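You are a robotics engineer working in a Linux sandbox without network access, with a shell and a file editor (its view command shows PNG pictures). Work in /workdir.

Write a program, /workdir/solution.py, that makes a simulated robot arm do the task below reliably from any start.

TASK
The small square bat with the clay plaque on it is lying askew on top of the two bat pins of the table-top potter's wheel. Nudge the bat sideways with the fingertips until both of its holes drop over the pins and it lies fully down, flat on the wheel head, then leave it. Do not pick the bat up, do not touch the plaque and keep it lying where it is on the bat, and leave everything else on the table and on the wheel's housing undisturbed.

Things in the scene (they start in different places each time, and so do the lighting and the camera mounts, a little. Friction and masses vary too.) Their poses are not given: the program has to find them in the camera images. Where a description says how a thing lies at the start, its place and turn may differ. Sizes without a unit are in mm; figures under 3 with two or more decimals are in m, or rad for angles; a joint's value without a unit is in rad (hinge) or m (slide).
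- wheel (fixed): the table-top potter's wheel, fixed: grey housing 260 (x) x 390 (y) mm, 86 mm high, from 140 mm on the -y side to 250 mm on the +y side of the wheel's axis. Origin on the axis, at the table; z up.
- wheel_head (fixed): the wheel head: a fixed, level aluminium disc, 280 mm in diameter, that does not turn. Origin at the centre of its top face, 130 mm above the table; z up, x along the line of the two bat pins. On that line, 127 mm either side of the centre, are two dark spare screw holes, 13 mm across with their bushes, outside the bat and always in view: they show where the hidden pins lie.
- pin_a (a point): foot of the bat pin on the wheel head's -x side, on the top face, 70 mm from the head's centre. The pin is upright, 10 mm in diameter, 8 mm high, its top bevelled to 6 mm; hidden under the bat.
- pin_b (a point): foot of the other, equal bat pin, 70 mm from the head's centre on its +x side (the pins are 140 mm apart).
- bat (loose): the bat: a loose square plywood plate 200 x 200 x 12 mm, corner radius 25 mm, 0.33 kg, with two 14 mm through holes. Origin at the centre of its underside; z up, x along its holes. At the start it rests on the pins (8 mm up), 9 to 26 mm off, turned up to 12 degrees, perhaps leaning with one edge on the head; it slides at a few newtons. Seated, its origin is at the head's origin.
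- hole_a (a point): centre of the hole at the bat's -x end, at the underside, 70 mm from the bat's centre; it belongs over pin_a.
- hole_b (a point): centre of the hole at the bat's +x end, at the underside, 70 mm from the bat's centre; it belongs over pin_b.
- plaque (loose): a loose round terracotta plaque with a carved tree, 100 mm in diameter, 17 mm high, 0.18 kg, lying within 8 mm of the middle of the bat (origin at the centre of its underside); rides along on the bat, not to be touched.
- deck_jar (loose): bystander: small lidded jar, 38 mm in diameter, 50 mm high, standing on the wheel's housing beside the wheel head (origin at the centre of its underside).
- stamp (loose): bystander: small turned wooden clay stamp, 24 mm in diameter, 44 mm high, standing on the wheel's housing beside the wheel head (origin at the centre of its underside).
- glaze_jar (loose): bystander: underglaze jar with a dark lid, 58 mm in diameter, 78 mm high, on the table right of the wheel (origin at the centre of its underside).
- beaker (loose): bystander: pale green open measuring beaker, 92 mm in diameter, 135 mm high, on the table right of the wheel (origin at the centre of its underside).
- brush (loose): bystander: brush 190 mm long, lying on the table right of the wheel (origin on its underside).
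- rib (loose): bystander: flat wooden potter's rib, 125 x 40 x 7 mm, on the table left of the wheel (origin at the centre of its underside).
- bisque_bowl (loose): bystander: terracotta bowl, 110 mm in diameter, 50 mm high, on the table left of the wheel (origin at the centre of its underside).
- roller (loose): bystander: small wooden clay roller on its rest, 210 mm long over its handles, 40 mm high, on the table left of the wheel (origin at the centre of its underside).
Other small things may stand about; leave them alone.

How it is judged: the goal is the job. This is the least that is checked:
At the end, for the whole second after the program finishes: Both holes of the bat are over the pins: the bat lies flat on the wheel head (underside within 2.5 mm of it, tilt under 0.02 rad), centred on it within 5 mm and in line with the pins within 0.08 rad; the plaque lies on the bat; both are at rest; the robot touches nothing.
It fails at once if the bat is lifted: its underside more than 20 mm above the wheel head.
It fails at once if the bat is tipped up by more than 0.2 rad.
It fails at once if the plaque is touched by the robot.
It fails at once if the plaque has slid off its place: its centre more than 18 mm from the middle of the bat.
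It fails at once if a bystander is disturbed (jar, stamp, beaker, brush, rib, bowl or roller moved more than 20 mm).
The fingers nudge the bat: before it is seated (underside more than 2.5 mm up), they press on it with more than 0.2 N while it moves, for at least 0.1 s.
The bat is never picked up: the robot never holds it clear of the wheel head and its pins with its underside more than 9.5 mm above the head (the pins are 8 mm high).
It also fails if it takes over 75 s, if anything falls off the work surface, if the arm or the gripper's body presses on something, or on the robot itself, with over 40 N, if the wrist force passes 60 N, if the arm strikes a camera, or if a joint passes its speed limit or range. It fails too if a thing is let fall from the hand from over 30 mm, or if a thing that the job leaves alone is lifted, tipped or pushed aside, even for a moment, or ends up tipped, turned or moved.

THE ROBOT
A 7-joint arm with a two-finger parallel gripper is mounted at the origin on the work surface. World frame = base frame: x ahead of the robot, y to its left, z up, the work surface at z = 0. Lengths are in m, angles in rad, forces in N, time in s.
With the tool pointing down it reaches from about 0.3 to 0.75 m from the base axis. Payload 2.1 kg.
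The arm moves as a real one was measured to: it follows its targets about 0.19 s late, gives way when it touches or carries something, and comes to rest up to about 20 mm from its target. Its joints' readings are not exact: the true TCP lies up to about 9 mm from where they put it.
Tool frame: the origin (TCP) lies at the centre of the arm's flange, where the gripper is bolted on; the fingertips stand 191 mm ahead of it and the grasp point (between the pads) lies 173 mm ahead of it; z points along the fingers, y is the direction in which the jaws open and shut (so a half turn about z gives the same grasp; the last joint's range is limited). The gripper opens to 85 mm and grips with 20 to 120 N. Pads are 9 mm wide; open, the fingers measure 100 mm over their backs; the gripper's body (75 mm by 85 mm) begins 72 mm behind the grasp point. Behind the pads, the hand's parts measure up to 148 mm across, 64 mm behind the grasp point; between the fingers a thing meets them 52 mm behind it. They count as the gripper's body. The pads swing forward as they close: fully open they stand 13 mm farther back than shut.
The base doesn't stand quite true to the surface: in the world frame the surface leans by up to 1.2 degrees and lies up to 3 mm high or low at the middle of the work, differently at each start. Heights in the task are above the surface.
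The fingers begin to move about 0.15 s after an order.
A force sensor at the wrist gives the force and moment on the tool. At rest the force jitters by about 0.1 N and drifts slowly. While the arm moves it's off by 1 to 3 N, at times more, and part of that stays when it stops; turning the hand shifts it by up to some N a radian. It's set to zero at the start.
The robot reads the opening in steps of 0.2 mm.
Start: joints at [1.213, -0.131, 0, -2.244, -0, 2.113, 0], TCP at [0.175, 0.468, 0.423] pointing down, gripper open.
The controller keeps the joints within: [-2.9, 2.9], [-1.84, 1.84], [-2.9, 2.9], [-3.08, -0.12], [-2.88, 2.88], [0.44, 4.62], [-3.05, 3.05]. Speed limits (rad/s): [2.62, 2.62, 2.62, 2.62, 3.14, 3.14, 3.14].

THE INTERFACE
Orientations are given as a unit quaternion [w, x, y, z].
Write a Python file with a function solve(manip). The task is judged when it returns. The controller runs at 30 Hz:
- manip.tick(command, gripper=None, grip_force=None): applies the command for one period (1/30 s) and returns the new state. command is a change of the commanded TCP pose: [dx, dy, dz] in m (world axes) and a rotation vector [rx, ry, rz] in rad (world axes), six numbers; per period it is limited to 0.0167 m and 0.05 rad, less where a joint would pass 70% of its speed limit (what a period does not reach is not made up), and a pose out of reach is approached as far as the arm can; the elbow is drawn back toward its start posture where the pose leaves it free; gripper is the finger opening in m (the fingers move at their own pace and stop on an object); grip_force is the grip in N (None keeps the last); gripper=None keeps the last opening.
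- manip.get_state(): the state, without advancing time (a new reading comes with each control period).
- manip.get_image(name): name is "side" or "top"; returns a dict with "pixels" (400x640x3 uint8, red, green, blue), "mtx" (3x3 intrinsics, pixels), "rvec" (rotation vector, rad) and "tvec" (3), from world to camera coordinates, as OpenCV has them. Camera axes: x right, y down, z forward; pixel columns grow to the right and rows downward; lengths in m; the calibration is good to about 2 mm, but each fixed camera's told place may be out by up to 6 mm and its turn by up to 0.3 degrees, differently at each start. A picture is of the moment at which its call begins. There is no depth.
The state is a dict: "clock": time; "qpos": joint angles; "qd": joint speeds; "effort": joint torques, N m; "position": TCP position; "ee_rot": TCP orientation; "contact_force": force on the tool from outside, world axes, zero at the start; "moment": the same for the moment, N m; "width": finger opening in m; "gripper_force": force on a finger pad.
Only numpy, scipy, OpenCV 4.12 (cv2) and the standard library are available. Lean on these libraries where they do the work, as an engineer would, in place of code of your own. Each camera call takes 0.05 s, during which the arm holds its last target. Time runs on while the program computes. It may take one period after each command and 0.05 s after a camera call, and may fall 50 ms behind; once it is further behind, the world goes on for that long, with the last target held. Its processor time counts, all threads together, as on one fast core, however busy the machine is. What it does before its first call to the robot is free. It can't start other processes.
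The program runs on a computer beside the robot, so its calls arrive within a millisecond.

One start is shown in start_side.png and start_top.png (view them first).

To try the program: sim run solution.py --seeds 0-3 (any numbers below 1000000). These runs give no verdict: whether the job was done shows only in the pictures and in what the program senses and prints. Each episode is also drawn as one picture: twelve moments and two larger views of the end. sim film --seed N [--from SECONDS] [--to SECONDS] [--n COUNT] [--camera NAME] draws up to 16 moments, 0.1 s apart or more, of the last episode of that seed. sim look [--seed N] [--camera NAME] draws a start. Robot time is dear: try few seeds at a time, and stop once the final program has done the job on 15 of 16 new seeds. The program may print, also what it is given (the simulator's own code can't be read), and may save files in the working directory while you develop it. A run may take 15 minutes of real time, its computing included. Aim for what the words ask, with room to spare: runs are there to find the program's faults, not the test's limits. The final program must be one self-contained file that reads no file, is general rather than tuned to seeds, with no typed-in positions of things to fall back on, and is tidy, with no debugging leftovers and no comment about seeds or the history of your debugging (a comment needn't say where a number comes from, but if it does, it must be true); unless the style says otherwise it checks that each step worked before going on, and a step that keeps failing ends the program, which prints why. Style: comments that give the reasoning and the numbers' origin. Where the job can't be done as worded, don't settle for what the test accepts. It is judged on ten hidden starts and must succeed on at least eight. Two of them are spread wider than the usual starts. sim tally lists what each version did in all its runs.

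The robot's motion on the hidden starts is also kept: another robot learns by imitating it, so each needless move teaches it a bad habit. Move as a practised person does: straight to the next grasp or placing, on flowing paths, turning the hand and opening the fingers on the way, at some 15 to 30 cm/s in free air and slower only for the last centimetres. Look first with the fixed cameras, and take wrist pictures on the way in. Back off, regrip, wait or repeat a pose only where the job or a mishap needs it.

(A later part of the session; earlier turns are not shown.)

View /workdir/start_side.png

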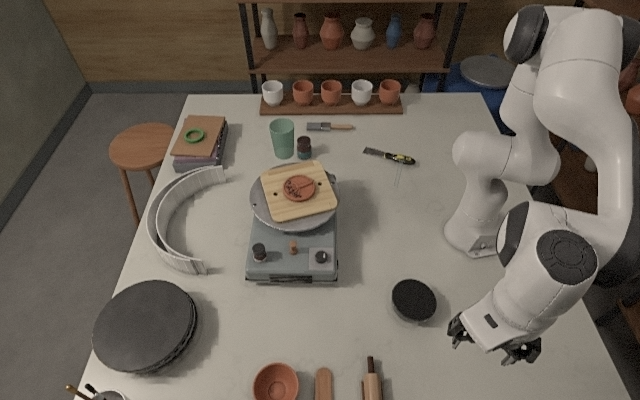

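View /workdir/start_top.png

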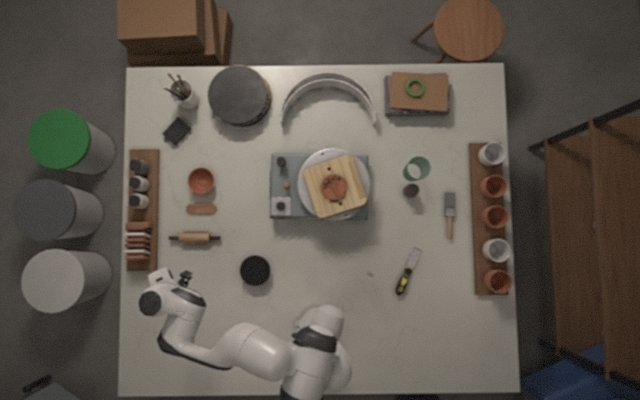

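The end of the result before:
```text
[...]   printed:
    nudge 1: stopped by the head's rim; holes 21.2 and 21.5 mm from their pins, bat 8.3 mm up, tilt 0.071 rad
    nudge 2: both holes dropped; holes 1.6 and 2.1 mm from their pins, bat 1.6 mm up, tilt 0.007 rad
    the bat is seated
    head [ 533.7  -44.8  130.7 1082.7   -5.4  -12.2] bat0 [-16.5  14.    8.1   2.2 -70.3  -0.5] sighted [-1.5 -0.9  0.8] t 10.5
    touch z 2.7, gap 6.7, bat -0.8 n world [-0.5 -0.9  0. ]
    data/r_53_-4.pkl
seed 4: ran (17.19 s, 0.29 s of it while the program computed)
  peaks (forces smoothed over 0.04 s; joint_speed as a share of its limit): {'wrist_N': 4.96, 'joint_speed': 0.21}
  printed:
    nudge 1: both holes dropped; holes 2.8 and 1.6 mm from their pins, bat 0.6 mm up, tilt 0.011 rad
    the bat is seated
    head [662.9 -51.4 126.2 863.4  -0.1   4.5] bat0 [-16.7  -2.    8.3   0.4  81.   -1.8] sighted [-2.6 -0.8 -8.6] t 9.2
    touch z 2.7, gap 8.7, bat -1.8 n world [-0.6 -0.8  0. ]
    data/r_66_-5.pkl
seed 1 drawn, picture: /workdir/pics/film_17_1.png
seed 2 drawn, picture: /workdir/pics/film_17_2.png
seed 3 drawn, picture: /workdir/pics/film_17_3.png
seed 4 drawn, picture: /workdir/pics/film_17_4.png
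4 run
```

```bash
cd /workdir; for f in 51_-4 53_-10 53_-4 66_-5; do echo $f; python3 dev/show.py data/r_$f.pkl; done
cat > dev/ticks.py <<'E'
import sys,pickle;sys.path.insert(0,'.')
from solution import *
np.set_printoptions(precision=1,suppress=True,linewidth=220)
d=pickle.load(open(sys.argv[1],'rb'));H=d['head']
for l in d['L']:
    if float(sys.argv[2])<l['clock']<float(sys.argv[3]):
        tip=(l['position']+l['off']+tool_rotation(l).apply(TIP)-H[:3])@turn(*H[3:])
        print('%.2f'%l['clock'],l['tag'][:4],l['pose']*1e3,(tip-l['pose'][:3])*1e3,'F',l['contact_force'],'c',l['c']*1e3,(tool_rotation(l).apply([0,1,0])@turn(*H[3:]))[2]*46//.1/10)
E
python3 dev/ticks.py data/r_53_-10.pkl 3 5.2;python3 dev/ticks.py data/r_53_-4.pkl 3.2 5.3
```

```text
51_-4
5.05 push holes [-13.4  16.5 -13.4  18. ] h [7.8 8.2] tx -63 hand [  -80.6   135.9     5.9 -1449.8] err [-1.1  1.4 -3.2] gap [23.9 19.4] F [ 0.2 -0.4 -0. ] m0.13 b sw0 275ms
5.28 push holes [-12.9  16.1 -12.9  16.9] h [7.4 7.4] tx -63 hand [  -76.2   124.2     5.5 -1442.7] err [-1.7 -3.5  1.1] gap [13.3  8.7] F [ 1.  -1.6  2. ] m0.14 b sw-5 230ms
5.52 push holes [-10.4  13.6 -10.4  11.2] h [7.6 7.8] tx -68 hand [  -70.2   120.6     4.  -1444.8] err [-0.3 -0.6  0.1] gap [11.3  8.7] F [ 0.8 -0.9  1.3] m0.10 a sw6 101ms
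5.75 push holes [-9.  10.4 -9.   6.6] h [7.9 8.3] tx -72 hand [  -67.3   116.5     4.2 -1445.1] err [-0.3 -0.  -0.6] gap [10.2  8.4] F [ 0.8 -0.5 -0.4] m-0.02 a sw17 136ms
5.98 push holes [-7.6  6.7 -7.7  0.7] h [8. 8.] tx -66 hand [  -64.6   111.6     4.6 -1439.9] err [-0.3 -0.9 -0.7] gap [9.1 8.4] F [-0.1 -1.2 -0.3] m-0.05 a sw-60 91ms
6.22 push holes [-6.4  4.4 -6.7 -3.2] h [8.5 9.1] tx -63 hand [  -61.9   108.1     5.4 -1437.1] err [-0.4 -1.1  0.3] gap [7.8 8.1] F [ 1.  -0.2  0.4] m-0.06 a sw-60 177ms
6.45 push holes [-4.4  4.1 -4.9 -7.4] h [7.9 8.4] tx -70 hand [  -57.6   107.3     5.  -1463.5] err [-0.4  0.5  0. ] gap [8.2 7.9] F [ 1.3 -0.9 -0.3] m-0.05 a sw-60 63ms
6.68 push holes [ -0.1  -0.6  -0.6 -12.2] h [3.3 9.2] tx -11 hand [  -52.    103.3     5.1 -1481.5] err [ 1.2 -1.5  0.1] gap [8.2 8. ] F [ 0.3 -0.8 -0.4] m-0.18 a sw83 230ms
7.87 with holes [  0.5  -0.9  -0.1 -14.1] h [3.6 9.9] tx  -9 hand [  -61.3   114.7    75.7 -1478.6] err [-0.5 -0.5  5.8] gap [23.9 19.4] F [0.3 0.3 1.7] m-0.14 a sw95 197ms
10.90 push holes [  0.6  -1.3   0.  -14.4] h [ 3.6 10.2] tx -11 hand [  125.5    -6.6     6.4 -3232.9] err [ 1.7 -0.4 -3. ] gap [19.4 19.6] F [-6.3  2.1  0.4] m0.25 a sw94 229ms
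11.13 push holes [  0.7  -1.2   0.1 -14.4] h [3.9 9.7] tx -14 hand [  116.9     0.7     6.6 -3243.3] err [0.1 2.2 2.4] gap [10.5  9.9] F [-6.7  1.4  0.4] m0.25 a sw95 67ms
11.37 push holes [  0.6  -1.3  -0.  -14.3] h [3.7 9.6] tx -14 hand [  109.5     4.5     1.2 -3244.5] err [-0.7  1.5 -2.4] gap [3.  2.1] F [-6.   1.4  0.1] m0.25 a sw93 216ms
11.60 push holes [ -0.3  -1.   -0.9 -14.3] h [4.  9.7] tx -14 hand [  104.5     5.4     3.  -3239.8] err [-1.1 -0.6 -1.9] gap [-1.4 -1.7] F [-7.5  2.3 -0.6] m0.25 a sw95 101ms
11.83 push holes [ -1.4  -0.2  -1.9 -12.1] h [3.9 9.6] tx -14 hand [  103.2     7.9     3.6 -3237.1] err [ 1.8 -1.  -1.7] gap [-1.3 -2.2] F [-8.8  3.3 -0.4] m0.25 a sw86 87ms
12.07 push holes [ -1.3   0.1  -1.8 -11. ] h [3.8 9.8] tx -14 hand [  102.8     9.7     3.5 -3226.8] err [ 4.3 -2.6 -1.6] gap [-1.9 -2.5] F [-10.8   5.6   0.9] m0.25 a sw79 131ms
12.30 push holes [-1.6 -0.2 -1.7 -7. ] h [3.7 9.6] tx -10 hand [  102.1    14.4     3.4 -3190.1] err [ 2.9 -2.2 -1.6] gap [-2.2 -2.3] F [-11.3   5.7   2.2] m0.25 a sw48 96ms
12.53 push holes [-1.3  0.1 -1.3 -2. ] h [3.3 9. ] tx  -9 hand [  102.6    21.4     2.9 -3165. ] err [ 2.3  0.9 -2.1] gap [-1.  -1.8] F [-8.2  1.6 -1. ] m0.25 a sw15 177ms
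12.77 push holes [-1.3  0.7 -1.3 -0.9] h [2.  3.4] tx  -6 hand [  100.6    25.4     5.  -3147.7] err [-0.7  2.4 -0. ] gap [-3.6 -3.2] F [-7.6  0.7 -0.2] m0.25 a sw11 81ms
13.90 with holes [-1.4  0.7 -1.4 -0.8] h [1.7 3.5] tx  -6 hand [  110.9    18.1    74.9 -3145.9] err [-1.   0.3  5. ] gap [6.8 7.4] F [-5.9  0.9  0.8] m0.25 a sw10 76ms
20.03 touc holes [-1.3  0.6 -1.3 -1. ] h [1.9 3.4] tx  -7 hand [   99.6    -0.1     5.5 -3144.5] err [ 2.6 -0.1 -0.1] gap [-4.5 -3.7] F [-10.1   1.4   2.4] m0.21 a sw11 92ms
53_-10
4.23 push holes [11.8 15.2 10.4 -4. ] h [7.6 8.4] tx -70 hand [  137.6     4.7     5.7 -3282.6] err [ 3.   0.9 -3.7] gap [20.6 20.3] F [-2.5 -0.9 -0.1] m0.12 b sw34 291ms
4.47 push holes [11.7 15.3 10.4 -4.1] h [7.6 8.4] tx -69 hand [  127.3     6.6     6.4 -3278.9] err [ 0.1 -1.1  2.3] gap [ 9.9 10.1] F [-2.3 -0.   0.6] m0.12 b sw35 77ms
5.77 with holes [ 6.7 16.4  5.7 -0.6] h [8.  8.2] tx -67 hand [  129.9     5.4    74.4 -3274.5] err [-0.9 -0.5  4.5] gap [18.6 17.6] F [-1.5 -1.4  1.2] m0.11 b sw0 79ms
7.03 push holes [ 6.9 16.4  5.8 -0.8] h [7.9 8.5] tx -68 hand [  133.7    18.9     9.8 -3268.7] err [ 2.7  0.5 -2.3] gap [20.1 19.8] F [-2.2 -1.  -0.2] m0.12 b sw15 225ms
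7.27 push holes [ 6.8 16.6  5.8 -0.8] h [8.  8.3] tx -67 hand [  122.3    16.7    10.3 -3266.2] err [-0.4 -3.3  2.8] gap [9. 9.] F [-2.  -1.2  1.2] m0.11 b sw16 177ms
7.50 push holes [ 1.7 18.6  0.4 -0.5] h [8.2 3.2] tx  -2 hand [  114.2    21.1     4.1 -3265.7] err [-0.8 -0.4 -2.7] gap [4.8 6.1] F [-1.4 -0.9 -0.5] m0.19 b sw137 99ms
7.73 push holes [ 0.5 19.1 -0.9 -0.7] h [8.1 3.7] tx  -4 hand [  109.8    24.      5.5 -3256.9] err [-1.4  1.1 -2.3] gap [0.7 3.1] F [-2.  -0.9 -0.7] m0.20 b sw142 229ms
7.97 push holes [-0.9 17.2 -1.8  1.1] h [7.9 2.5] tx  -4 hand [  110.4    26.4     6.  -3171.1] err [ 0.7  1.  -2.3] gap [0. 8.] F [-2.9 -0.9 -0.1] m0.20 b sw116 226ms
8.20 push holes [-1.5 10.9 -1.8  1.7] h [7.  2.5] tx  -5 hand [  109.3    28.      7.2 -3130.3] err [ 1.5 -0.1 -0.9] gap [0.7 7.8] F [-3.  -1.  -0.6] m0.19 b sw66 101ms
8.43 push holes [-1.  -1.1 -1.1  0.6] h [0.9 1.8] tx  -3 hand [  106.6    31.2     7.8 -3064.4] err [-0.5  0.8 -0.2] gap [0.1 6. ] F [-1.7 -1.3 -0.7] m0.11 a sw-12 71ms
9.53 with holes [-1.5 -1.7 -1.5  1.3] h [1.6 1.2] tx  -5 hand [  116.9    27.5    75.5 -3069.6] err [-1.5 -1.4  5.7] gap [11.7 16.4] F [-0.6 -1.5  1.3] m0.01 b sw-21 113ms
15.30 touc holes [-1.9 -0.7 -1.9  0.1] h [1.5 1.8] tx  -4 hand [  105.     -0.6     6.3 -3134.2] err [ 2.8 -0.6 -0.1] gap [1.8 2. ] F [-5.1 -0.3  1.9] m0.21 a sw-6 77ms
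53_-4
4.44 push holes [-16.2  13.9 -16.2  14.1] h [8.2 8.3] tx -72 hand [-142.1   68.8    6.6  -24.1] err [-3.4  1.2 -2.5] gap [21.9 26.1] F [-0.8 -0.8 -0.1] m0.13 a sw60 115ms
4.67 push holes [-16.5  13.9 -16.5  14. ] h [8.2 8.1] tx -71 hand [-129.4   63.4    7.2  -21. ] err [2.5 0.8 2.7] gap [ 8.9 12.4] F [-0.1 -0.   0.4] m0.13 a sw60 178ms
5.94 with holes [-16.1  13.7 -16.1  14.3] h [8.2 8.4] tx -71 hand [-135.9   67.2   74.3  -19.9] err [ 0.3 -0.3  4.3] gap [15.7 20.1] F [-0.1  0.1  0.2] m0.13 a sw60 199ms
7.21 push holes [-16.3  13.7 -16.3  14. ] h [8.1 8.1] tx -70 hand [-141.2   68.5    9.1  -22. ] err [-2.9  1.3 -3. ] gap [20.9 25.3] F [-0.2 -0.7 -0.5] m0.13 a sw60 93ms
7.44 push holes [-16.3  13.6 -16.3  14.2] h [8.1 8.4] tx -72 hand [-128.2   64.    10.1  -12.3] err [3.4 1.9 2.6] gap [ 7.4 12. ] F [-0.3 -0.   0.2] m0.13 a sw60 209ms
7.67 push holes [-15.9  13.1 -15.9  14.3] h [8.  8.1] tx -72 hand [-124.    57.5    4.2  -12.9] err [ 1.1  0.4 -2.6] gap [3.7 5.5] F [-1.1 -1.   0.7] m0.13 a sw60 76ms
7.91 push holes [-15.   12.  -15.   14.2] h [8.1 7.8] tx -71 hand [-122.6   53.     5.7  -17.2] err [-1.8 -0.8 -2.2] gap [3.4 3. ] F [-1.1 -1.6 -0.8] m0.13 a sw60 240ms
8.14 push holes [-9.6 10.  -9.6 13. ] h [7.8 8. ] tx -73 hand [-117.1   50.7    8.   -13.5] err [-0.1  0.4 -0.3] gap [3.2 2.5] F [-1.3 -1.1 -0.7] m0.12 a sw60 104ms
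8.38 push holes [-5.8  5.7 -5.9 11.9] h [8.  8.2] tx -71 hand [-114.    45.9    8.     2.3] err [ 0.1 -0.2 -0.1] gap [3.4 2.2] F [-1.8 -1.   1.1] m0.12 a sw30 234ms
8.61 push holes [-1.9  0.1 -2.4 11.6] h [1.5 8.3] tx  -2 hand [-112.5   40.9    7.7   25.6] err [-0.5 -1.5 -0.3] gap [4.6 3.1] F [ 0.  -0.4 -0.5] m0.19 a sw-83 78ms
8.84 push holes [-1.2 -0.2 -1.7 11.3] h [1.6 8.6] tx  -1 hand [-110.6   39.3    7.3   27.6] err [-0.4 -1.7 -0.7] gap [3.6 1.7] F [-1.9 -0.7  0.9] m0.19 a sw-82 115ms
9.07 push holes [ 0.3 -1.  -0.1  9.3] h [1.4 8.4] tx  -0 hand [-111.4   39.4    7.4  -28.6] err [-2.6 -2.9 -0.6] gap [8.4 2.3] F [-1.  -1.2  0.5] m0.19 a sw-74 186ms
9.31 push holes [ 0.5 -1.8  0.5 -1.8] h [0.8 1.9] tx   1 hand [-106.4   41.2    7.3  -73.4] err [ 0.8 -1.5 -0.7] gap [5.4 1.9] F [-0.4 -1.1  0.4] m0.19 a sw-0 258ms
10.41 with holes [ 0.7 -1.4  0.7 -2. ] h [1.1 2. ] tx   3 hand [-116.4   50.1   75.4  -68.5] err [ 2.1 -0.2  5.7] gap [15.3 15.3] F [-0.1 -0.4  0.9] m-0.07 a sw4 145ms
16.11 touc holes [ 0.8 -1.1  0.8 -1.8] h [0.8 1.9] tx   2 hand [-105.9    0.9    8.2    5.8] err [-3.7  0.9  0.5] gap [1.2 2.2] F [-2.1 -3.6 -0.5] m0.09 a sw5 78ms
66_-5
4.93 push holes [-16.8  -1.7 -16.8  -2.4] h [7.8 8.2] tx  86 hand [-140.8  -13.6    5.3    1. ] err [-1.5  0.4 -4. ] gap [18.7 19.3] F [-0.8  0.3  0.1] m0.16 a sw1 307ms
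5.17 push holes [-15.3  -1.3 -15.3  -3.4] h [7.6 7.8] tx  70 hand [-126.6  -10.2    6.     6.5] err [4.4 2.8 1.7] gap [5.2 7.2] F [-1.4  0.8  0.5] m0.16 a sw0 207ms
5.40 push holes [-12.2  -2.1 -12.2  -4.6] h [7.5 7.9] tx  50 hand [-122.8   -9.6    4.2    4.9] err [0.8 2.4 0.5] gap [4.4 6.5] F [-2.2  0.1  0.6] m0.15 a sw-15 95ms
5.63 push holes [-9.3 -2.1 -9.3 -5.2] h [7.7 7.7] tx  61 hand [-119.5  -10.1    4.9    4.8] err [-0.7  0.7  0. ] gap [3.8 6.3] F [-1.7 -0.2  0.2] m0.15 a sw-15 112ms
5.87 push holes [-4.7 -1.2 -4.8 -5.8] h [7.  7.3] tx  65 hand [-115.3   -8.5    5.    -2.3] err [-0.   0.8 -0.3] gap [3.9 6.8] F [-1.1 -0.7 -0.5] m0.13 a sw0 101ms
6.10 push holes [-0.8 -0.7 -0.9 -5.9] h [2.7 7.9] tx  18 hand [-109.9   -6.4    5.    -4.9] err [ 2.6  1.8 -0.1] gap [2.4 5.3] F [-0.5  0.4 -0.6] m0.12 a sw37 233ms
6.33 push holes [-0.5 -0.9 -0.6 -5.9] h [2.5 7.9] tx  16 hand [-110.2   -6.7    4.7   -1.1] err [ 0.3  0.9 -0.3] gap [2.8 6. ] F [-1.2  0.5 -0.2] m0.12 a sw36 90ms
6.57 push holes [ 0.5 -1.5  0.4 -5.2] h [1.8 7.4] tx  15 hand [-110.2   -7.6    4.7   38.3] err [-1.   0.2 -0.2] gap [2.5 8.5] F [-0.9  0.2 -0.7] m0.12 a sw27 267ms
6.80 push holes [ 1.1 -1.4  1.1 -5.1] h [2.3 8. ] tx  16 hand [-110.2   -8.1    4.7   50.1] err [-0.4  0.4 -0.3] gap [2.6 9.7] F [-1.4  0.6 -0.4] m0.12 a sw26 98ms
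7.03 push holes [ 1.5 -1.6  1.4 -5. ] h [2.1 7.9] tx  15 hand [-111.    -8.8    4.7   74.6] err [-0.7  0.3 -0.3] gap [ 2.7 11.8] F [-1.  -0.2 -0.6] m0.12 a sw24 217ms
7.27 push holes [ 1.8 -2.1  1.8 -4.7] h [2.1 8. ] tx  16 hand [-111.1   -9.3    4.8   86.3] err [-0.7  0.3 -0.2] gap [ 2.9 12.5] F [-1.7  0.2 -0.2] m0.12 a sw18 88ms
7.50 push holes [ 1.7 -2.2  1.7 -4.7] h [1.9 8. ] tx  16 hand [-111.9   -9.6    4.6  107.8] err [-1.   0.4 -0.4] gap [ 2.7 14.3] F [-3.  -0.1  0.6] m0.12 a sw18 206ms
7.73 push holes [ 1.6 -2.5  1.6 -4.8] h [1.9 7.6] tx  16 hand [-112.    -9.9    4.5  111. ] err [-0.7  0.4 -0.5] gap [ 2.7 14.5] F [-3.4  0.1  1.4] m0.12 a sw17 78ms
7.97 push holes [ 1.2 -1.6  1.2 -1.1] h [1.  0.8] tx  18 hand [-112.8  -10.4    4.4  132.6] err [-0.8  0.2 -0.6] gap [ 3.1 15. ] F [-2.3  0.5  0.9] m0.18 b sw-3 262ms
9.10 with holes [ 1.3 -2.5  1.3  0.9] h [0.5 0.8] tx  11 hand [-123.3  -11.5   76.2  136.9] err [1.5 0.4 6.4] gap [14.6 25. ] F [0.7 0.4 1.9] m0.07 a sw-24 69ms
14.70 touc holes [ 1.8 -2.1  1.8  0.3] h [0.7 0.7] tx  13 hand [-106.9    0.7    8.7   -0.9] err [-4.1  0.7  1. ] gap [4.5 2.8] F [-3.6 -1.1  1. ] m0.11 a sw-17 129ms
3.03 appr [  150.3   -57.6    73.8 -3161.3     0. ] [-0.8  9.1 -1.6] F [-0.9 -1.3  0.7] c [  1.6  -3.9  -0.2   8.1  -0.1 -10.9] 0.8
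3.07 appr [  149.    -51.7    73.5 -3173.1     0. ] [-0.5  9.2 -1.5] F [-1.9 -1.  -0. ] c [ 1.5 -3.8 -0.3  5.7 -0.3 -9.5] 0.9
3.10 appr [  147.7   -46.     73.1 -3184.3     0. ] [-0.2  8.8 -1.4] F [-1.2 -0.8 -0.5] c [ 1.3 -3.6 -0.3  3.4 -0.5 -8.2] 0.9
3.18 appr [  144.8   -33.     72.3 -3210.      0. ] [ 0.   5.9 -1. ] F [-1.2 -1.8  0.2] c [  2.7  -8.1  -1.5  -1.7  -1.8 -14.4] 0.5
3.27 appr [  142.3   -21.8    71.5 -3232.1     0. ] [ 0.   2.9 -0.7] F [-1.9 -1.3 -0.2] c [  1.7  -6.4  -5.3  -5.9  -1.  -10.7] 0.3
3.30 appr [  141.4   -17.8    71.3 -3239.9     0. ] [-1.4  1.2 -0.8] F [-1.1 -2.2  0.3] c [-1.7 -3.9 -2.5 -1.5 -0.4 -3.1] 0.2
3.33 appr [  140.6   -14.2    70.8 -3247.1     0. ] [-2.6 -0.1 -0.7] F [-1.  -1.4  0.6] c [-2.  -2.9 -3.2 -0.4 -0.6 -2.2] 0.3
3.37 appr [  139.8   -10.9    69.9 -3253.5     0. ] [-3.7 -0.7 -0.5] F [-1.5 -1.2  1. ] c [-3.9 -1.3 -5.1  2.2 -2.2 -1.1] 0.3
3.40 appr [  139.2    -7.9    68.6 -3259.4     0. ] [-4.3 -0.7 -0.4] F [-1.1 -0.8  1.1] c [-2.  -1.1 -4.   1.8 -0.2 -0.4] 0.4
3.43 appr [  138.6    -5.3    67.  -3264.5     0. ] [-4.3 -0.3 -0.6] F [-1.1 -0.3  1.2] c [-1.  -0.3 -3.4  2.2  0.3  0.4] 0.5
3.47 appr [  138.1    -3.1    65.1 -3269.      0. ] [-3.8  0.5 -0.9] F [-2.2 -0.7  0.8] c [-0.6  0.9 -3.3  2.7 -0.   1.5] 0.6
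3.50 appr [  137.6    -1.2    62.9 -3272.7     0. ] [-3.   1.4 -1.3] F [-1.4 -1.1  0.9] c [-0.3  1.9 -3.2  2.5 -0.4  2.6] 0.6
3.53 appr [  137.3     0.3    60.5 -3275.7     0. ] [-2.   2.2 -1.8] F [-0.1 -1.1  0.8] c [-0.1  1.5 -3.2  1.9 -0.7  1.2] 0.6
3.57 appr [  137.1     1.5    57.9 -3278.      0. ] [-1.   2.8 -2.3] F [-1.5 -1.2  0.6] c [ 0.3  0.9 -3.3  0.9 -0.5 -0. ] 0.5
3.60 appr [  136.9     2.2    55.1 -3279.4     0. ] [-0.2  2.9 -2.9] F [-1.8 -1.9  0.7] c [ 0.3  0.9 -3.2 -0.3 -0.5 -0.1] 0.4
3.63 appr [  136.8     2.6    52.2 -3280.1     0. ] [ 0.4  2.8 -3.4] F [-1.9 -2.1  0.4] c [ 0.3  0.7 -3.  -1.3 -0.5 -0.2] 0.3
3.67 appr [  136.8     2.6    49.1 -3280.2     0. ] [ 0.8  2.4 -3.8] F [-1.9 -2.6  0.6] c [ 0.3  0.6 -3.  -1.9 -0.2  0. ] 0.2
3.70 appr [  136.8     2.6    46.  -3280.2     0. ] [ 0.9  1.8 -4.2] F [-1.7 -2.2  0.4] c [ 0.2  0.3 -2.9 -2.1 -0.1  0.1] 0.1
3.73 appr [  136.8     2.6    42.8 -3280.2     0. ] [ 0.9  1.1 -4.4] F [-2.1 -2.  -0. ] c [ 0.2 -0.1 -2.7 -1.8  0.   0. ] 0.1
3.77 appr [  136.8     2.6    39.5 -3280.2     0. ] [ 0.9  0.3 -4.5] F [-2.5 -0.5  0. ] c [ 0.1 -0.3 -2.6 -1.2  0.1  0.2] 0.1
3.80 appr [  136.8     2.6    36.3 -3280.2     0. ] [ 0.7 -0.5 -4.4] F [-1.6 -0.4  0.9] c [ 0.  -0.5 -2.5 -0.5 -0.1  0.2] 0.1
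3.83 appr [  136.8     2.6    33.1 -3280.2     0. ] [ 0.5 -1.2 -4.3] F [-2.1 -0.7  0.6] c [-0.1 -0.6 -2.3  0.1 -0.1 -0. ] 0.1
3.87 appr [  136.8     2.6    29.9 -3280.2     0. ] [ 0.3 -1.8 -4.2] F [-1.8 -0.9  0.8] c [-0.1 -0.7 -2.   0.4 -0.3 -0.2] 0.2
3.90 appr [  136.8     2.6    26.8 -3280.2     0. ] [ 0.1 -2.2 -4. ] F [-1.9 -0.3  0.5] c [-0.2 -0.7 -1.7  0.6 -0.4 -0.4] 0.2
3.93 appr [  136.8     2.6    23.9 -3280.2     0. ] [-0.1 -2.4 -3.8] F [-1.1 -0.3  0.3] c [-0.2 -0.6 -1.4  0.5 -0.5 -0.4] 0.3
3.97 appr [  136.8     2.6    21.1 -3280.2     0. ] [-0.2 -2.4 -3.5] F [-1.3 -0.3 -0.1] c [-0.3 -0.5 -1.   0.3 -0.7 -0.6] 0.3
4.00 appr [  136.8     2.6    18.5 -3280.2     0. ] [-0.3 -2.3 -3.4] F [-1.1  0.1 -0.1] c [-0.3 -0.4 -0.5 -0.3 -0.7 -0.8] 0.3
4.03 appr [  136.8     2.6    16.1 -3280.2     0. ] [-0.2 -1.8 -3.3] F [-0.6 -1.  -0.5] c [-0.2 -0.2  0.1 -1.2 -0.7 -1. ] 0.3
4.07 appr [  136.8     2.6    13.9 -3280.2     0. ] [-0.1 -1.3 -3.2] F [-0.6 -1.1 -0.8] c [ 0.1  0.   0.8 -2.6 -0.5 -1.8] 0.3
4.10 appr [  136.8     2.6    12.1 -3280.2     0. ] [ 0.2 -0.6 -3.1] F [-1.4 -1.2 -0.3] c [-0.4  0.4  2.7 -3.5 -0.8 -3.1] 0.4
4.13 push [  136.8     2.6    11.8 -3280.2     0. ] [ 0.4  0.2 -4.3] F [-2.  -1.2 -0.4] c [ 8.3 -2.   1.1  4.7  3.   6.5] 0.4
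4.17 push [  136.3     2.9    11.2 -3280.2     0. ] [ 1.2  0.8 -4.7] F [-2.8 -0.8 -0.6] c [ 3.5 -0.7 -1.5  0.5  0.6  1.2] 0.5
4.20 push [  135.6     3.3    10.4 -3280.2     0. ] [ 2.2  1.2 -4.4] F [-2.1 -1.1 -0. ] c [ 2.9 -0.5 -1.2  0.7 -0.   1. ] 0.5
4.23 push [  134.7     3.7     9.5 -3280.2     0. ] [ 3.   0.9 -3.7] F [-2.5 -0.9 -0.1] c [ 2.7 -0.6 -1.   0.9 -0.4  1. ] 0.5
4.37 push [  130.6     5.9     5.8 -3280.2     0. ] [ 1.4 -0.8  0.9] F [-2.3 -0.9  0.2] c [ 6.6 -2.2 -6.2 -5.   4.7 -0.5] 0.2
4.40 push [  129.5     6.5     5.  -3280.2     0. ] [ 0.9 -0.9  1.8] F [-1.9 -1.   0. ] c [ 1.3 -0.6  0.3 -0.9  0.8 -0.6] 0.2
4.43 push [  128.3     7.1     4.4 -3280.2     0. ] [ 0.6 -1.1  2.3] F [-2.2 -0.8  0.4] c [ 1.3 -0.6  0.5 -0.3  0.6 -0.4] 0.2
4.47 push [  127.2     7.7     4.1 -3280.2     0. ] [ 0.1 -1.1  2.3] F [-2.3 -0.   0.6] c [ 1.2 -0.7  0.6  0.3  1.5 -0.5] 0.2
4.60 push [  122.6    10.2     3.4 -3280.2     0. ] [-0.8  0.1 -0. ] F [-4.4 -0.   2. ] c [ 1.6 -1.2  1.9  3.7  4.5 -0.5] 0.4
4.63 push [  121.6    10.6     3.4 -3280.2     0. ] [-0.7  0.3 -0.9] F [-2.  -0.7  0.9] c [-0.8  0.1  1.6  1.5  1.2 -0.7] 0.4
4.67 push [  120.8    11.1     3.5 -3280.2     0. ] [-0.6  0.4 -1.7] F [-2.5 -0.4  1.2] c [-0.3 -0.1  1.5  0.8 -0.6 -1. ] 0.4
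4.70 push [  120.1    11.4     3.6 -3280.2     0. ] [-0.6  0.4 -2.3] F [-12.1   0.1  19.2] c [-0.1 -0.1  1.3  0.6 -1.3 -0.9] 0.4
4.73 with [  119.6    11.8     1.4 -3277.4     0. ] [-0.2  0.2  0.4] F [-3.2 -0.4  1.7] c [-14.2   6.3  -3.9   1.9 -16.2  -7.2] 0.4
4.77 with [  119.6    11.8     1.4 -3277.4     0. ] [-1.   0.7  0.9] F [-2.5 -0.3  1. ] c [ -3.7   1.7   0.2  -7.3  -4.3 -10. ] 0.4
4.80 with [  119.6    11.8     1.4 -3277.4     0. ] [-1.5  1.2  1.4] F [-0.9 -1.2  1.6] c [-2.3  0.9 -0.2 -1.2  0.  -1.7] 0.4
4.83 with [  119.6    11.8     1.4 -3277.4     0. ] [-1.3  1.4  1.4] F [-0.7 -0.9  0.7] c [-2.1  0.9 -0.3  0.1 -0.1  0. ] 0.4
4.87 with [  119.6    11.8     1.4 -3277.4     0. ] [-0.7  1.4  1. ] F [-0.9 -1.2  0.5] c [-1.7  0.8 -0.   0.4 -0.5  0.2] 0.5
4.90 with [  120.     11.6     1.4 -3277.4     0. ] [-0.   1.2  0.3] F [-1.2 -1.3  0.3] c [-1.6  0.7  0.3  0.4 -0.4  0.2] 0.5
4.93 with [  120.6    11.2     1.4 -3277.4     0. ] [-0.4  1.4  0.1] F [-1.7 -1.3  4. ] c [-1.4  0.6  0.5  0.3 -0.2  0.2] 0.5
4.97 with [  121.5    10.8     1.4 -3277.4     0. ] [-0.3  1.4  0.1] F [-1.  -1.8  1.1] c [-1.6  0.6  0.7  1.6  5.4  0.1] 0.5
5.00 with [  122.6    10.2     1.4 -3277.4     0. ] [-0.6  1.4  0.1] F [-0.7 -1.6  0.1] c [-1.6  0.6  3.4  1.9  7.1 -0.1] 0.5
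5.03 with [  123.7     9.6     1.4 -3277.4     0. ] [-0.6  1.3  0.1] F [-0.5 -1.6  0.9] c [-1.1  0.4  3.8 -0.   0.2 -0.1] 0.5
5.07 with [  125.      8.9     1.4 -3277.4     0. ] [-0.4  1.   0.1] F [-0.8 -1.6  0.3] c [-0.5  0.2  4.3 -0.5 -0.2 -0. ] 0.4
5.10 with [  126.2     8.3     1.4 -3277.4     0. ] [-0.2  0.6  0.1] F [-0.9 -1.6 -1.1] c [ 2.  -0.8  5.5 -1.9  0.9 -0.3] 0.4
5.13 with [  127.4     7.6     1.9 -3277.4     0. ] [-0.1  0.1 -0.2] F [-1.9 -1.5 -0.9] c [ 3.2 -1.3  6.3 -2.5  1.5 -0.4] 0.3
5.17 with [  128.5     7.      3.3 -3277.4     0. ] [ 0.2 -0.4 -0.9] F [-2.3 -1.2 -1.4] c [ 1.2 -0.6  6.  -1.   0.2 -0.4] 0.3
3.21 appr [-99.6 116.   74.7  -6.3   0. ] [-7.7 -5.7 -1.6] F [-0.3 -1.2 -0.4] c [ 1.8 -3.8 -0.3  8.3  0.6 -3.3] -0.4
3.24 appr [-103.6  111.4   74.3   -7.7    0. ] [-7.4 -5.2 -1.4] F [ 0.5 -1.4 -0.4] c [ 1.6 -3.6 -0.3  3.7 -0.1 -1.6] -0.4
3.27 appr [-107.4  107.1   73.8   -9.1    0. ] [-6.6 -4.4 -1.1] F [ 0.4  0.  -0.7] c [ 1.5 -3.5 -0.3  0.9 -0.6 -0.6] -0.5
3.36 appr [-116.2   97.1   72.8  -12.2    0. ] [-3.6 -2.3 -0.6] F [ 0.  -1.6 -0.7] c [ 3.  -7.9 -1.3 -6.4 -2.3  0.9] -0.8
3.44 appr [-123.7   88.4   72.   -14.9    0. ] [-1.3 -1.  -0.3] F [-0.9 -0.1  0.2] c [ 2.1 -5.9 -5.2 -5.5 -0.9  0.8] -0.9
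3.48 appr [-126.4   85.4   71.6  -15.8    0. ] [-1.  -0.6 -0.2] F [ 0.3 -0.2  0.5] c [ 1.2 -1.4 -2.7  0.1 -0.2 -0.1] -0.9
3.51 appr [-128.8   82.6   71.2  -16.7    0. ] [-0.7 -0.4 -0.1] F [-0.3  0.2  0.9] c [ 0.8 -1.2 -3.   1.  -0.2 -0.4] -0.9
3.54 appr [-131.1   80.    70.4  -17.5    0. ] [-0.5 -0.5  0.1] F [-0.4  0.6  0.5] c [-0.4 -0.6 -4.   2.4 -0.8 -0. ] -0.8
3.58 appr [-133.1   77.7   69.1  -18.2    0. ] [-0.2 -0.7  0.2] F [-0.5 -0.   0.9] c [-2.1  0.4 -5.4  4.2 -1.2  0.1] -0.7
3.61 appr [-134.9   75.7   67.6  -18.8    0. ] [ 0.  -0.9  0.2] F [-0.  -0.5  0.7] c [-0.6  0.  -3.9  1.6  0.3 -0.3] -0.6
3.64 appr [-136.4   73.9   65.7  -19.4    0. ] [ 0.4 -0.9 -0.1] F [ 0.8 -1.1  1.3] c [-0.3  0.3 -3.5  0.4  0.4  0. ] -0.6
3.67 appr [-137.8   72.4   63.6  -19.9    0. ] [ 0.8 -0.7 -0.6] F [-0.1 -0.4  0.4] c [-0.5  0.6 -3.4 -0.1  0.2 -0.1] -0.6
3.71 appr [-138.8   71.1   61.2  -20.2    0. ] [ 0.9 -0.6 -1.2] F [ 0.4 -0.1  0.5] c [-0.4  0.6 -3.2 -0.6 -0.  -0.3] -0.7
3.74 appr [-139.6   70.2   58.7  -20.5    0. ] [ 0.9 -0.6 -1.8] F [ 0.5 -0.3  1.2] c [-0.1  0.2 -3.3 -0.7 -0.2 -0.1] -0.7
3.77 appr [-140.2   69.6   55.9  -20.7    0. ] [ 0.8 -0.7 -2.5] F [ 0.8 -0.6  0.7] c [-0.2  0.2 -3.2 -0.7 -0.5 -0. ] -0.7
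3.81 appr [-140.5   69.2   53.   -20.8    0. ] [ 0.6 -0.7 -3.2] F [1.1 0.1 0.2] c [-0.2  0.3 -3.  -0.5 -0.7  0.1] -0.8
3.84 appr [-140.6   69.1   50.   -20.9    0. ] [ 0.2 -0.9 -3.8] F [ 0.4 -0.7  0.1] c [-0.2  0.4 -2.9 -0.2 -1.   0.2] -0.8
3.88 appr [-140.6   69.1   46.9  -20.9    0. ] [-0.1 -1.  -4.3] F [-0.1 -0.3 -0.2] c [-0.2  0.3 -2.8  0.1 -0.9  0.2] -0.8
3.91 appr [-140.6   69.1   43.7  -20.9    0. ] [-0.1 -0.9 -4.7] F [0.5 0.2 0.2] c [-0.1  0.1 -2.6  0.3 -1.   0.1] -0.9
3.94 appr [-140.6   69.1   40.5  -20.9    0. ] [-0.1 -0.7 -5. ] F [0.  0.2 0.4] c [-0.1 -0.1 -2.5  0.3 -0.8  0. ] -0.9
3.98 appr [-140.6   69.1   37.2  -20.9    0. ] [ 0.2 -0.5 -5.1] F [ 0.1 -1.1  0.6] c [-0.1 -0.2 -2.4  0.5 -0.8 -0. ] -0.9
4.01 appr [-140.6   69.1   34.   -20.9    0. ] [ 0.4 -0.2 -5.2] F [ 0.5 -0.8  0.2] c [-0.1 -0.3 -2.2  0.4 -0.7 -0.2] -0.9
4.04 appr [-140.6   69.1   30.8  -20.9    0. ] [ 0.8  0.1 -5.1] F [ 0.6 -0.7 -0.1] c [-0.  -0.4 -1.9  0.3 -0.8 -0.3] -0.8
4.08 appr [-140.6   69.1   27.7  -20.9    0. ] [ 1.1  0.3 -4.9] F [-0.2 -0.3 -0.2] c [-0.1 -0.4 -1.8  0.2 -0.5 -0.3] -0.8
4.11 appr [-140.6   69.1   24.7  -20.9    0. ] [ 1.3  0.5 -4.6] F [ 0.4 -0.2  0. ] c [-0.1 -0.4 -1.4  0.1 -0.6 -0.3] -0.8
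4.14 appr [-140.6   69.1   21.9  -20.9    0. ] [ 1.4  0.6 -4.4] F [ 0.6 -0.2 -0.9] c [-0.1 -0.4 -1.1 -0.  -0.6 -0.4] -0.8
4.17 appr [-140.6   69.1   19.2  -20.9    0. ] [ 1.4  0.7 -4.1] F [ 0.6  0.2 -0.5] c [-0.1 -0.3 -0.7 -0.1 -0.6 -0.5] -0.8
4.21 appr [-140.6   69.1   16.7  -20.9    0. ] [ 1.2  0.7 -3.8] F [ 1.   0.2 -0.3] c [-0.1 -0.3 -0.2 -0.5 -0.6 -0.8] -0.8
4.24 appr [-140.6   69.1   14.5  -20.9    0. ] [ 0.9  0.6 -3.5] F [ 0.6 -0.1 -0.6] c [ 0.  -0.1  0.5 -1.5 -0.5 -1.2] -0.8
4.28 appr [-140.6   69.1   12.6  -20.9    0. ] [ 0.4  0.5 -3.2] F [ 0.7 -0.1 -0.3] c [-0.1  0.1  1.8 -3.2 -0.6 -2.9] -0.8
4.31 appr [-140.6   69.1   10.9  -20.9    0. ] [-0.1  0.3 -2.9] F [ 0.3 -0.5 -0.4] c [-1.8  1.   4.8 -0.3  0.8 -3.7] -0.8
4.34 push [-140.6   69.1   10.9  -20.9    0. ] [-0.7  0.1 -3.9] F [-0.1 -0.8 -0.9] c [ 9.8  1.3 -1.9 -0.4  2.8  2.4] -0.8
4.38 push [-140.2   68.8   10.5  -20.9    0. ] [-1.9  0.2 -4.1] F [ 0.5 -0.9 -0.5] c [ 3.5  1.4 -1.5  0.3  0.2  3.6] -0.8
4.41 push [-139.5   68.3    9.9  -20.9    0. ] [-3.   0.7 -3.6] F [-0.2 -0.7 -0.6] c [ 2.8  1.3 -1.4  1.  -0.2  2.2] -0.8
4.44 push [-138.6   67.7    9.1  -20.9    0. ] [-3.4  1.2 -2.5] F [-0.8 -0.8 -0.1] c [ 2.6  1.2 -1.2  0.9 -0.4  1.2] -0.7
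4.58 push [-134.9   64.9    6.   -20.9    0. ] [0.4 1.1 2. ] F [-0.1  0.1  0.4] c [ 6.1  1.6 -6.4 -4.   5.4  2.1] -0.5
4.61 push [-134.    64.1    5.3  -20.9    0. ] [1.3 1.  2.8] F [0.4 0.  0.2] c [ 1.3  0.4  0.1 -1.   1.  -2.4] -0.5
4.64 push [-133.    63.3    4.8  -20.9    0. ] [1.9 1.  3. ] F [-0.7  0.4  0.4] c [ 1.2  0.3  0.3 -0.3  0.8 -2.6] -0.5
4.67 push [-131.9   62.6    4.4  -20.9    0. ] [2.5 0.8 2.7] F [-0.1 -0.   0.4] c [ 1.2  0.4  0.6  0.2  1.4 -2.4] -0.5
4.81 push [-127.8   59.4    3.7  -20.9    0. ] [ 2.8  0.3 -0.5] F [ 0.2  0.2 -0.6] c [1.8 0.4 2.3 4.3 2.4 0.2] -0.6
4.84 push [-126.9   58.7    3.7  -20.9    0. ] [ 2.5  0.1 -1.4] F [-0.3  0.3 -0.4] c [-0.6 -0.   1.7  2.   1.1 -1.2] -0.7
4.88 push [-126.2   58.1    3.7  -20.9    0. ] [ 2.   0.2 -1.6] F [-16.9   2.6  20.7] c [-0.3  0.1  1.5  1.6 -0.6 -1. ] -0.8
4.91 with [-124.2   58.3    2.1  -20.6    0. ] [-0.  -0.3  0.7] F [-0.5  0.1 -0.2] c [-15.7   1.8  -2.4  13.5 -13.5   2.1] -0.8
4.94 with [-124.2   58.3    2.1  -20.6    0. ] [ 0.2 -1.2  1.2] F [-0.9 -0.5 -0.5] c [-4.5 -1.3 -0.  -4.7 -4.6  4.8] -0.8
4.97 with [-124.2   58.3    2.1  -20.6    0. ] [ 0.3 -1.8  1.5] F [ 0.8 -0.7  0.4] c [-2.7 -0.9 -0.3 -0.6 -0.1  2.7] -0.7
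5.01 with [-124.2   58.3    2.1  -20.6    0. ] [ 0.1 -1.5  1.3] F [ 0.8 -0.1  0.5] c [-2.4 -0.7 -0.2  0.2 -0.4  1.8] -0.8
5.04 with [-124.2   58.4    2.1  -20.6    0. ] [-0.7 -0.8  0.7] F [ 1.   0.1 -0. ] c [-1.9 -0.7  0.1 -0.1 -0.8  0.3] -0.8
5.08 with [-124.6   58.7    2.1  -20.6    0. ] [-1.4 -0.2 -0.1] F [5.2 4.7 7.2] c [-1.7 -0.6  0.4  0.2 -1.3 -0.6] -0.9
5.11 with [-125.3   59.2    2.1  -20.6    0. ] [-0.7 -0.6 -0.1] F [ 2.3 -0.3  1.6] c [-1.5 -0.6  0.6 -0.  -0.8 -1.6] -0.7
5.14 with [-126.2   59.9    2.1  -20.6    0. ] [-0.4 -0.6 -0.1] F [2.3 0.7 1.9] c [-1.9 -0.8  0.5 -0.   4.8 -5.2] -0.7
5.17 with [-127.3   60.8    2.1  -20.6    0. ] [-0.2 -0.8 -0.2] F [2.  0.2 1.5] c [ -1.7   0.4   3.6  -0.1  10.2 -16.2] -0.6
5.21 with [-128.6   61.7    2.1  -20.6    0. ] [-0.1 -0.7 -0.2] F [1.5 0.2 1.3] c [-1.1  0.3  3.9 -1.5  0.2 -6.7] -0.6
5.24 with [-129.9   62.7    2.1  -20.6    0. ] [-0.2 -0.5 -0.2] F [ 1.4 -0.6  1.2] c [-0.4  0.4  4.4 -1.2 -0.2 -0. ] -0.6
5.28 with [-131.2   63.7    2.1  -20.6    0. ] [-0.3 -0.2 -0.1] F [ 0.6 -0.2 -0.7] c [ 2.4 -0.3  5.7 -3.2  1.1  1.7] -0.7
```

```bash
cd /workdir; cat > dev/replay.py <<'E'
import sys,pickle,glob;sys.path.insert(0,'.')
from solution import *
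np.set_printoptions(precision=1,suppress=True,linewidth=220)
class M:
    def __init__(s,I):s.I=I;s.k=-1
    def get_image(s,n):s.k+=1;assert s.I[s.k][0]==n;return s.I[s.k][2]
tiles=[]
for f in sorted(glob.glob('data/r_*'))[:int(sys.argv[1]) if len(sys.argv)>1 else 99]:
    d=pickle.load(open(f,'rb'));m=M(d['I']);sc=Scene(m);print(f,sc.depth*10,sc.head*1e3,sc.bat*1e3)
    for cam in sc.cams:
        mo,uv,n,sl=sc.see_outline(cam,3);print('  start',cam.name,np.sum((cam.project(mo())-uv)*n,1).reshape(4,-1).mean(1)*10)
    out=[]
    for t,b,h,F,r,tag,ct,k in d['TR']:
        if k>70 or tag=='touch':break
        m.k=k-3;st=d['I'][k-2][1];sc.track(st);out.append(hole_heights(sc.bat)*1e3);last=st
    print('  ',np.array(out).T[0],'\n  ',np.array(out).T[1],'\n  ',sc.bat*1e3)
    for cam in sc.cams:
        mo,uv,n,sl=sc.see_outline(cam,2.5);good=~cam.behind(arm_rods(last),sc.bat_points(EDGE_TOP))&(sl>.4*sc.slope[cam])
        r=np.sum((cam.project(mo())-uv)*n,1);print('  end',cam.name,(r*good).reshape(4,-1).sum(1)/np.maximum(good.reshape(4,-1).sum(1),1)*10,good.reshape(4,-1).sum(1))
        c=cam.project(sc.head[:3]);h=50 if cam is sc.top else 56;k=500/(2*h);o=c-h
        im=cv2.warpAffine(cam.rgb*1.3,np.array([[k,0,-k*o[0]],[0,k,-k*o[1]]]),(500,500),flags=cv2.INTER_CUBIC).clip(0,255).astype(np.uint8)[...,::-1].copy()
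        for u,g in zip(uv,good):cv2.circle(im,tuple(np.round((u-o)*k).astype(int)),2,(0,255,0) if g else (255,0,0),-1)
        for u in cam.project(np.r_[sc.head_points(np.r_[SCREWS,HEAD_R*CIRCLE]),sc.bat_points(np.c_[PINS,[BAT_T]*2])]):cv2.circle(im,tuple(np.round((u-o)*k).astype(int)),1,(0,0,255),-1)
        tiles.append(im)
while len(tiles)%4:tiles.append(tiles[0]*0)
cv2.imwrite('/tmp/z.png',cv2.vconcat([cv2.hconcat(tiles[i:i+4]) for i in range(0,min(len(tiles),16),4)]))
E
python3 dev/replay.py
```

View /tmp/z.png

```text
data/r_51_-4.pkl [6.7 7.  7.  6.9] [ 506.4  -41.9  128.6 2849.6   -1.1    9.6] [-13.6  17.3   8.   13.8 -64.3  -1.1]
  start top [-0.5 -0.1 -1.  -0.2]
  start side [ 0.3 -0.2  0.7  0.1]
   [7.8 7.4 7.6 7.9 8.  8.5 7.9 3.3 3.6 3.6 3.9 3.7 4.  3.9 3.8 3.7 3.3 2.  1.7] 
   [ 8.2  7.4  7.8  8.3  8.   9.1  8.4  9.2  9.9 10.2  9.7  9.6  9.7  9.6  9.8  9.6  9.   3.4  3.5] 
   [ -1.4  -0.1   2.6 -10.5  -6.1 -12.6]
  end top [ 0.   1.2 -0.6  0.4] [ 0  5 13 13]
  end side [-0.5 -0.1  0.2  0. ] [ 7 10 13 13]
data/r_53_-10.pkl [7.3 7.  7.  7.2] [ 531.5 -101.9  130.7 3277.9    8.    -4.5] [  11.     5.6    8.1 -138.6  -68.5   -1. ]
  start top [-0.9 -1.  -0.2 -0.9]
  start side [ 0.2  0.1 -0.5  0. ]
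   [7.6 7.6 8.  7.9 8.  8.2 8.1 7.9 7.  0.9 1.6] 
   [8.4 8.4 8.2 8.5 8.3 3.2 3.7 2.5 2.5 1.8 1.2] 
   [-1.5 -0.2  1.4 21.5 -4.5  2.8]
  end top [ 0.  -1.9 -0.6 -0.8] [ 0  6 13 13]
  end side [ 0.7  0.   1.2 -0.1] [13 13 13 13]
data/r_53_-4.pkl [7.6 6.2 7.  7. ] [ 533.7  -44.8  130.7 1082.7   -5.4  -12.2] [-16.5  14.    8.1   2.2 -70.3  -0.5]
  start top [-1.1 -0.5 -1.3 -0.2]
  start side [-0.1  0.3 -0.4  0.1]
   [8.2 8.2 8.2 8.1 8.1 8.  8.1 7.8 8.  1.5 1.6 1.4 0.8 1.1] 
   [8.3 8.1 8.4 8.1 8.4 8.1 7.8 8.  8.2 8.3 8.6 8.4 1.9 2. ] 
   [ 0.7 -1.7  1.6 -3.7  3.4 -6.5]
  end top [-0.1  0.8  0.   0.3] [13  5  0 13]
  end side [0.1 0.1 0.  0.2] [13 13 13 13]
data/r_66_-5.pkl [5.1 6.5 6.9 7. ] [662.9 -51.4 126.2 863.4  -0.1   4.5] [-16.7  -2.    8.3   0.4  81.   -1.8]
  start top [-0.1 -0.3  0.4  0.2]
  start side [ 0.6  0.2  0.3 -0.4]
   [7.8 7.6 7.5 7.7 7.  2.7 2.5 1.8 2.3 2.1 2.1 1.9 1.9 1.  0.5] 
   [8.2 7.8 7.9 7.7 7.3 7.9 7.9 7.4 8.  7.9 8.  8.  7.6 0.8 0.8] 
   [ 1.3 -0.8  0.6 24.4 11.1 -1.9]
  end top [-0.2  0.1  0.  -0.3] [13  5  0  6]
  end side [0.5 0.1 0.4 0.1] [13 13 13 13]
```

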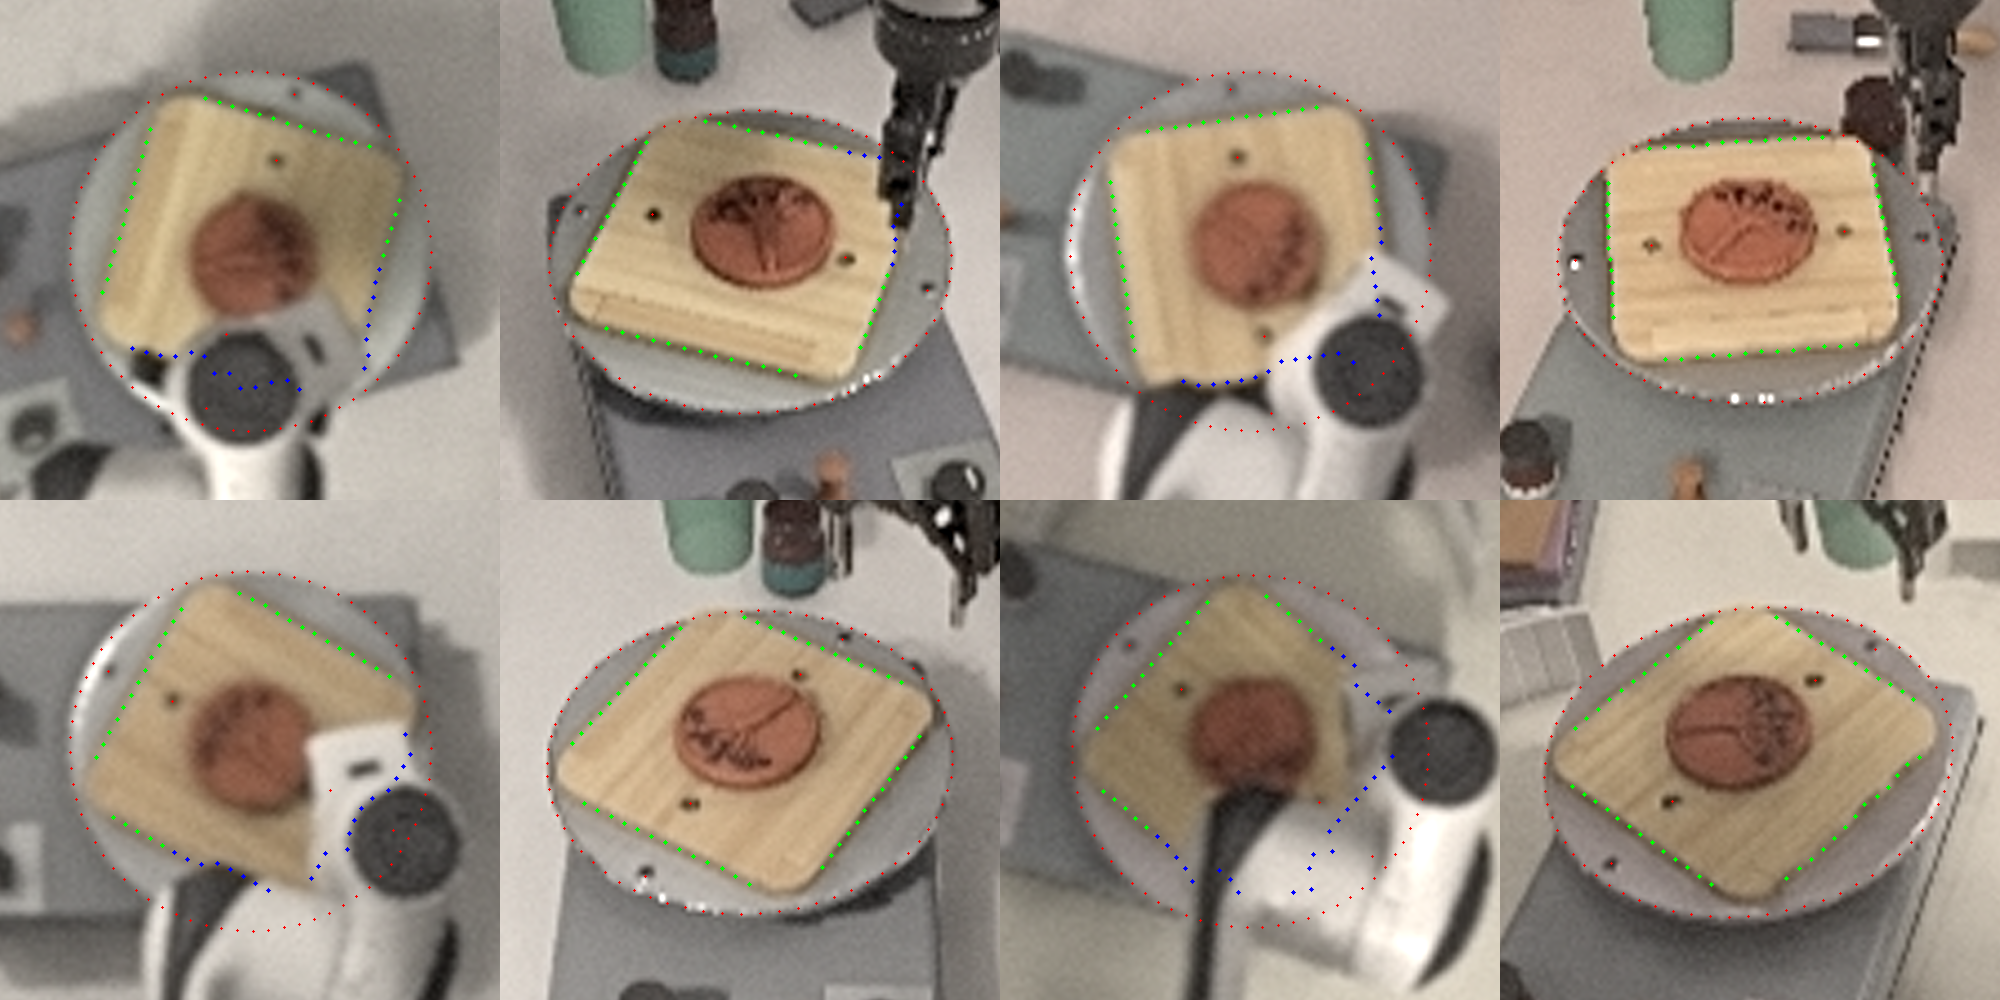

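```bash
cd /workdir; cp solution.py /tmp/sol_bak.py; for w in 1 0.4 0.15; do python3 - <<E
s=open('/tmp/sol_bak.py').read()
s=s.replace("sights.append((cam, model, uv, normal, good / 0.4))","sights.append((cam, model, uv, normal, good / 0.4*np.where((np.sum((EDGE_OUT @ turn(self.head[3] + self.bat[3]).T)*unit(cam.centre-self.bat_points(EDGE_TOP)),1)>0.2),$w,1)))")
open('solution.py','w').write(s)
E
echo w=$w; python3 dev/replay.py | grep -v -e start -e end -e data; done; cp /tmp/sol_bak.py solution.py
```

```text
w=1
   [7.8 7.4 7.6 7.9 8.  8.5 7.9 3.3 3.6 3.6 3.9 3.7 4.  3.9 3.8 3.7 3.3 2.  1.7] 
   [ 8.2  7.4  7.8  8.3  8.   9.1  8.4  9.2  9.9 10.2  9.7  9.6  9.7  9.6  9.8  9.6  9.   3.4  3.5] 
   [ -1.4  -0.1   2.6 -10.5  -6.1 -12.6]
   [7.6 7.6 8.  7.9 8.  8.2 8.1 7.9 7.  0.9 1.6] 
   [8.4 8.4 8.2 8.5 8.3 3.2 3.7 2.5 2.5 1.8 1.2] 
   [-1.5 -0.2  1.4 21.5 -4.5  2.8]
   [8.2 8.2 8.2 8.1 8.1 8.  8.1 7.8 8.  1.5 1.6 1.4 0.8 1.1] 
   [8.3 8.1 8.4 8.1 8.4 8.1 7.8 8.  8.2 8.3 8.6 8.4 1.9 2. ] 
   [ 0.7 -1.7  1.6 -3.7  3.4 -6.5]
   [7.8 7.6 7.5 7.7 7.  2.7 2.5 1.8 2.3 2.1 2.1 1.9 1.9 1.  0.5] 
   [8.2 7.8 7.9 7.7 7.3 7.9 7.9 7.4 8.  7.9 8.  8.  7.6 0.8 0.8] 
   [ 1.3 -0.8  0.6 24.4 11.1 -1.9]
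w=0.4
   [7.9 7.6 7.7 8.  8.  8.4 7.9 3.  3.2 3.4 3.4 3.4 3.9 3.6 3.5 3.4 3.  1.9 1.7] 
   [8.2 7.7 7.9 8.2 8.1 8.7 8.3 8.9 9.3 9.1 9.1 8.9 8.8 8.8 8.9 8.7 9.  3.7 3.5] 
   [ -1.4  -0.1   2.6 -10.3  -6.1 -13.1]
   [7.7 7.7 7.8 7.9 7.9 8.2 8.1 7.9 7.5 1.1 2. ] 
   [8.4 8.3 8.6 9.  8.5 3.5 3.6 2.7 2.7 1.7 1. ] 
   [-1.5 -0.3  1.5 21.2 -5.1  6.9]
   [8.3 8.1 8.2 8.1 8.1 8.1 8.1 7.7 7.9 1.5 1.7 1.3 0.7 1.1] 
   [8.1 8.  8.2 8.  8.2 8.  7.9 8.1 8.2 8.2 8.4 8.4 2.2 2. ] 
   [ 0.7 -1.7  1.6 -4.8  4.  -6.9]
   [7.8 7.4 7.5 7.6 6.8 2.4 2.4 1.7 2.2 2.  2.1 1.9 1.7 1.7 0.5] 
   [ 8.1  8.   8.   7.8  7.6  8.1  8.   7.5  8.1  7.9  8.1  7.9  7.7 -0.   0.8] 
   [ 1.4 -0.8  0.6 22.3 13.1 -1.4]
w=0.15
   [7.9 7.8 7.9 8.  8.  8.2 7.8 2.5 2.5 2.7 2.6 2.7 3.4 2.7 2.6 2.5 2.5 1.9 1.7] 
   [8.2 8.  8.1 8.2 8.1 8.4 8.2 8.4 8.6 8.4 8.5 8.3 8.3 8.3 8.4 8.2 8.2 3.9 3.6] 
   [ -1.4  -0.1   2.6 -10.3  -6.1 -13.5]
   [7.7 7.7 7.8 8.  7.9 8.2 8.  8.  7.8 1.3 2.2] 
   [8.4 8.3 8.9 9.4 8.7 3.8 3.4 3.1 3.9 1.9 1. ] 
   [-1.5 -0.3  1.6 21.2 -6.7  8.7]
   [8.3 8.1 8.2 8.1 8.1 8.1 8.  7.7 7.9 1.5 1.8 1.1 0.6 1.1] 
   [8.  7.9 8.  8.  8.1 7.9 7.9 8.1 8.1 8.2 8.2 8.3 2.9 2.2] 
   [ 0.7 -1.7  1.6 -5.1  4.6 -7.6]
   [7.7 7.2 7.4 7.5 6.5 2.2 2.2 1.6 2.  1.9 2.1 1.9 1.7 2.4 0.6] 
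   [ 8.   8.1  8.   7.9  7.8  7.9  8.1  7.4  7.9  8.   8.1  7.5  7.5 -0.2  0.7] 
   [ 1.5 -0.9  0.7 21.5 14.7 -0.6]
```

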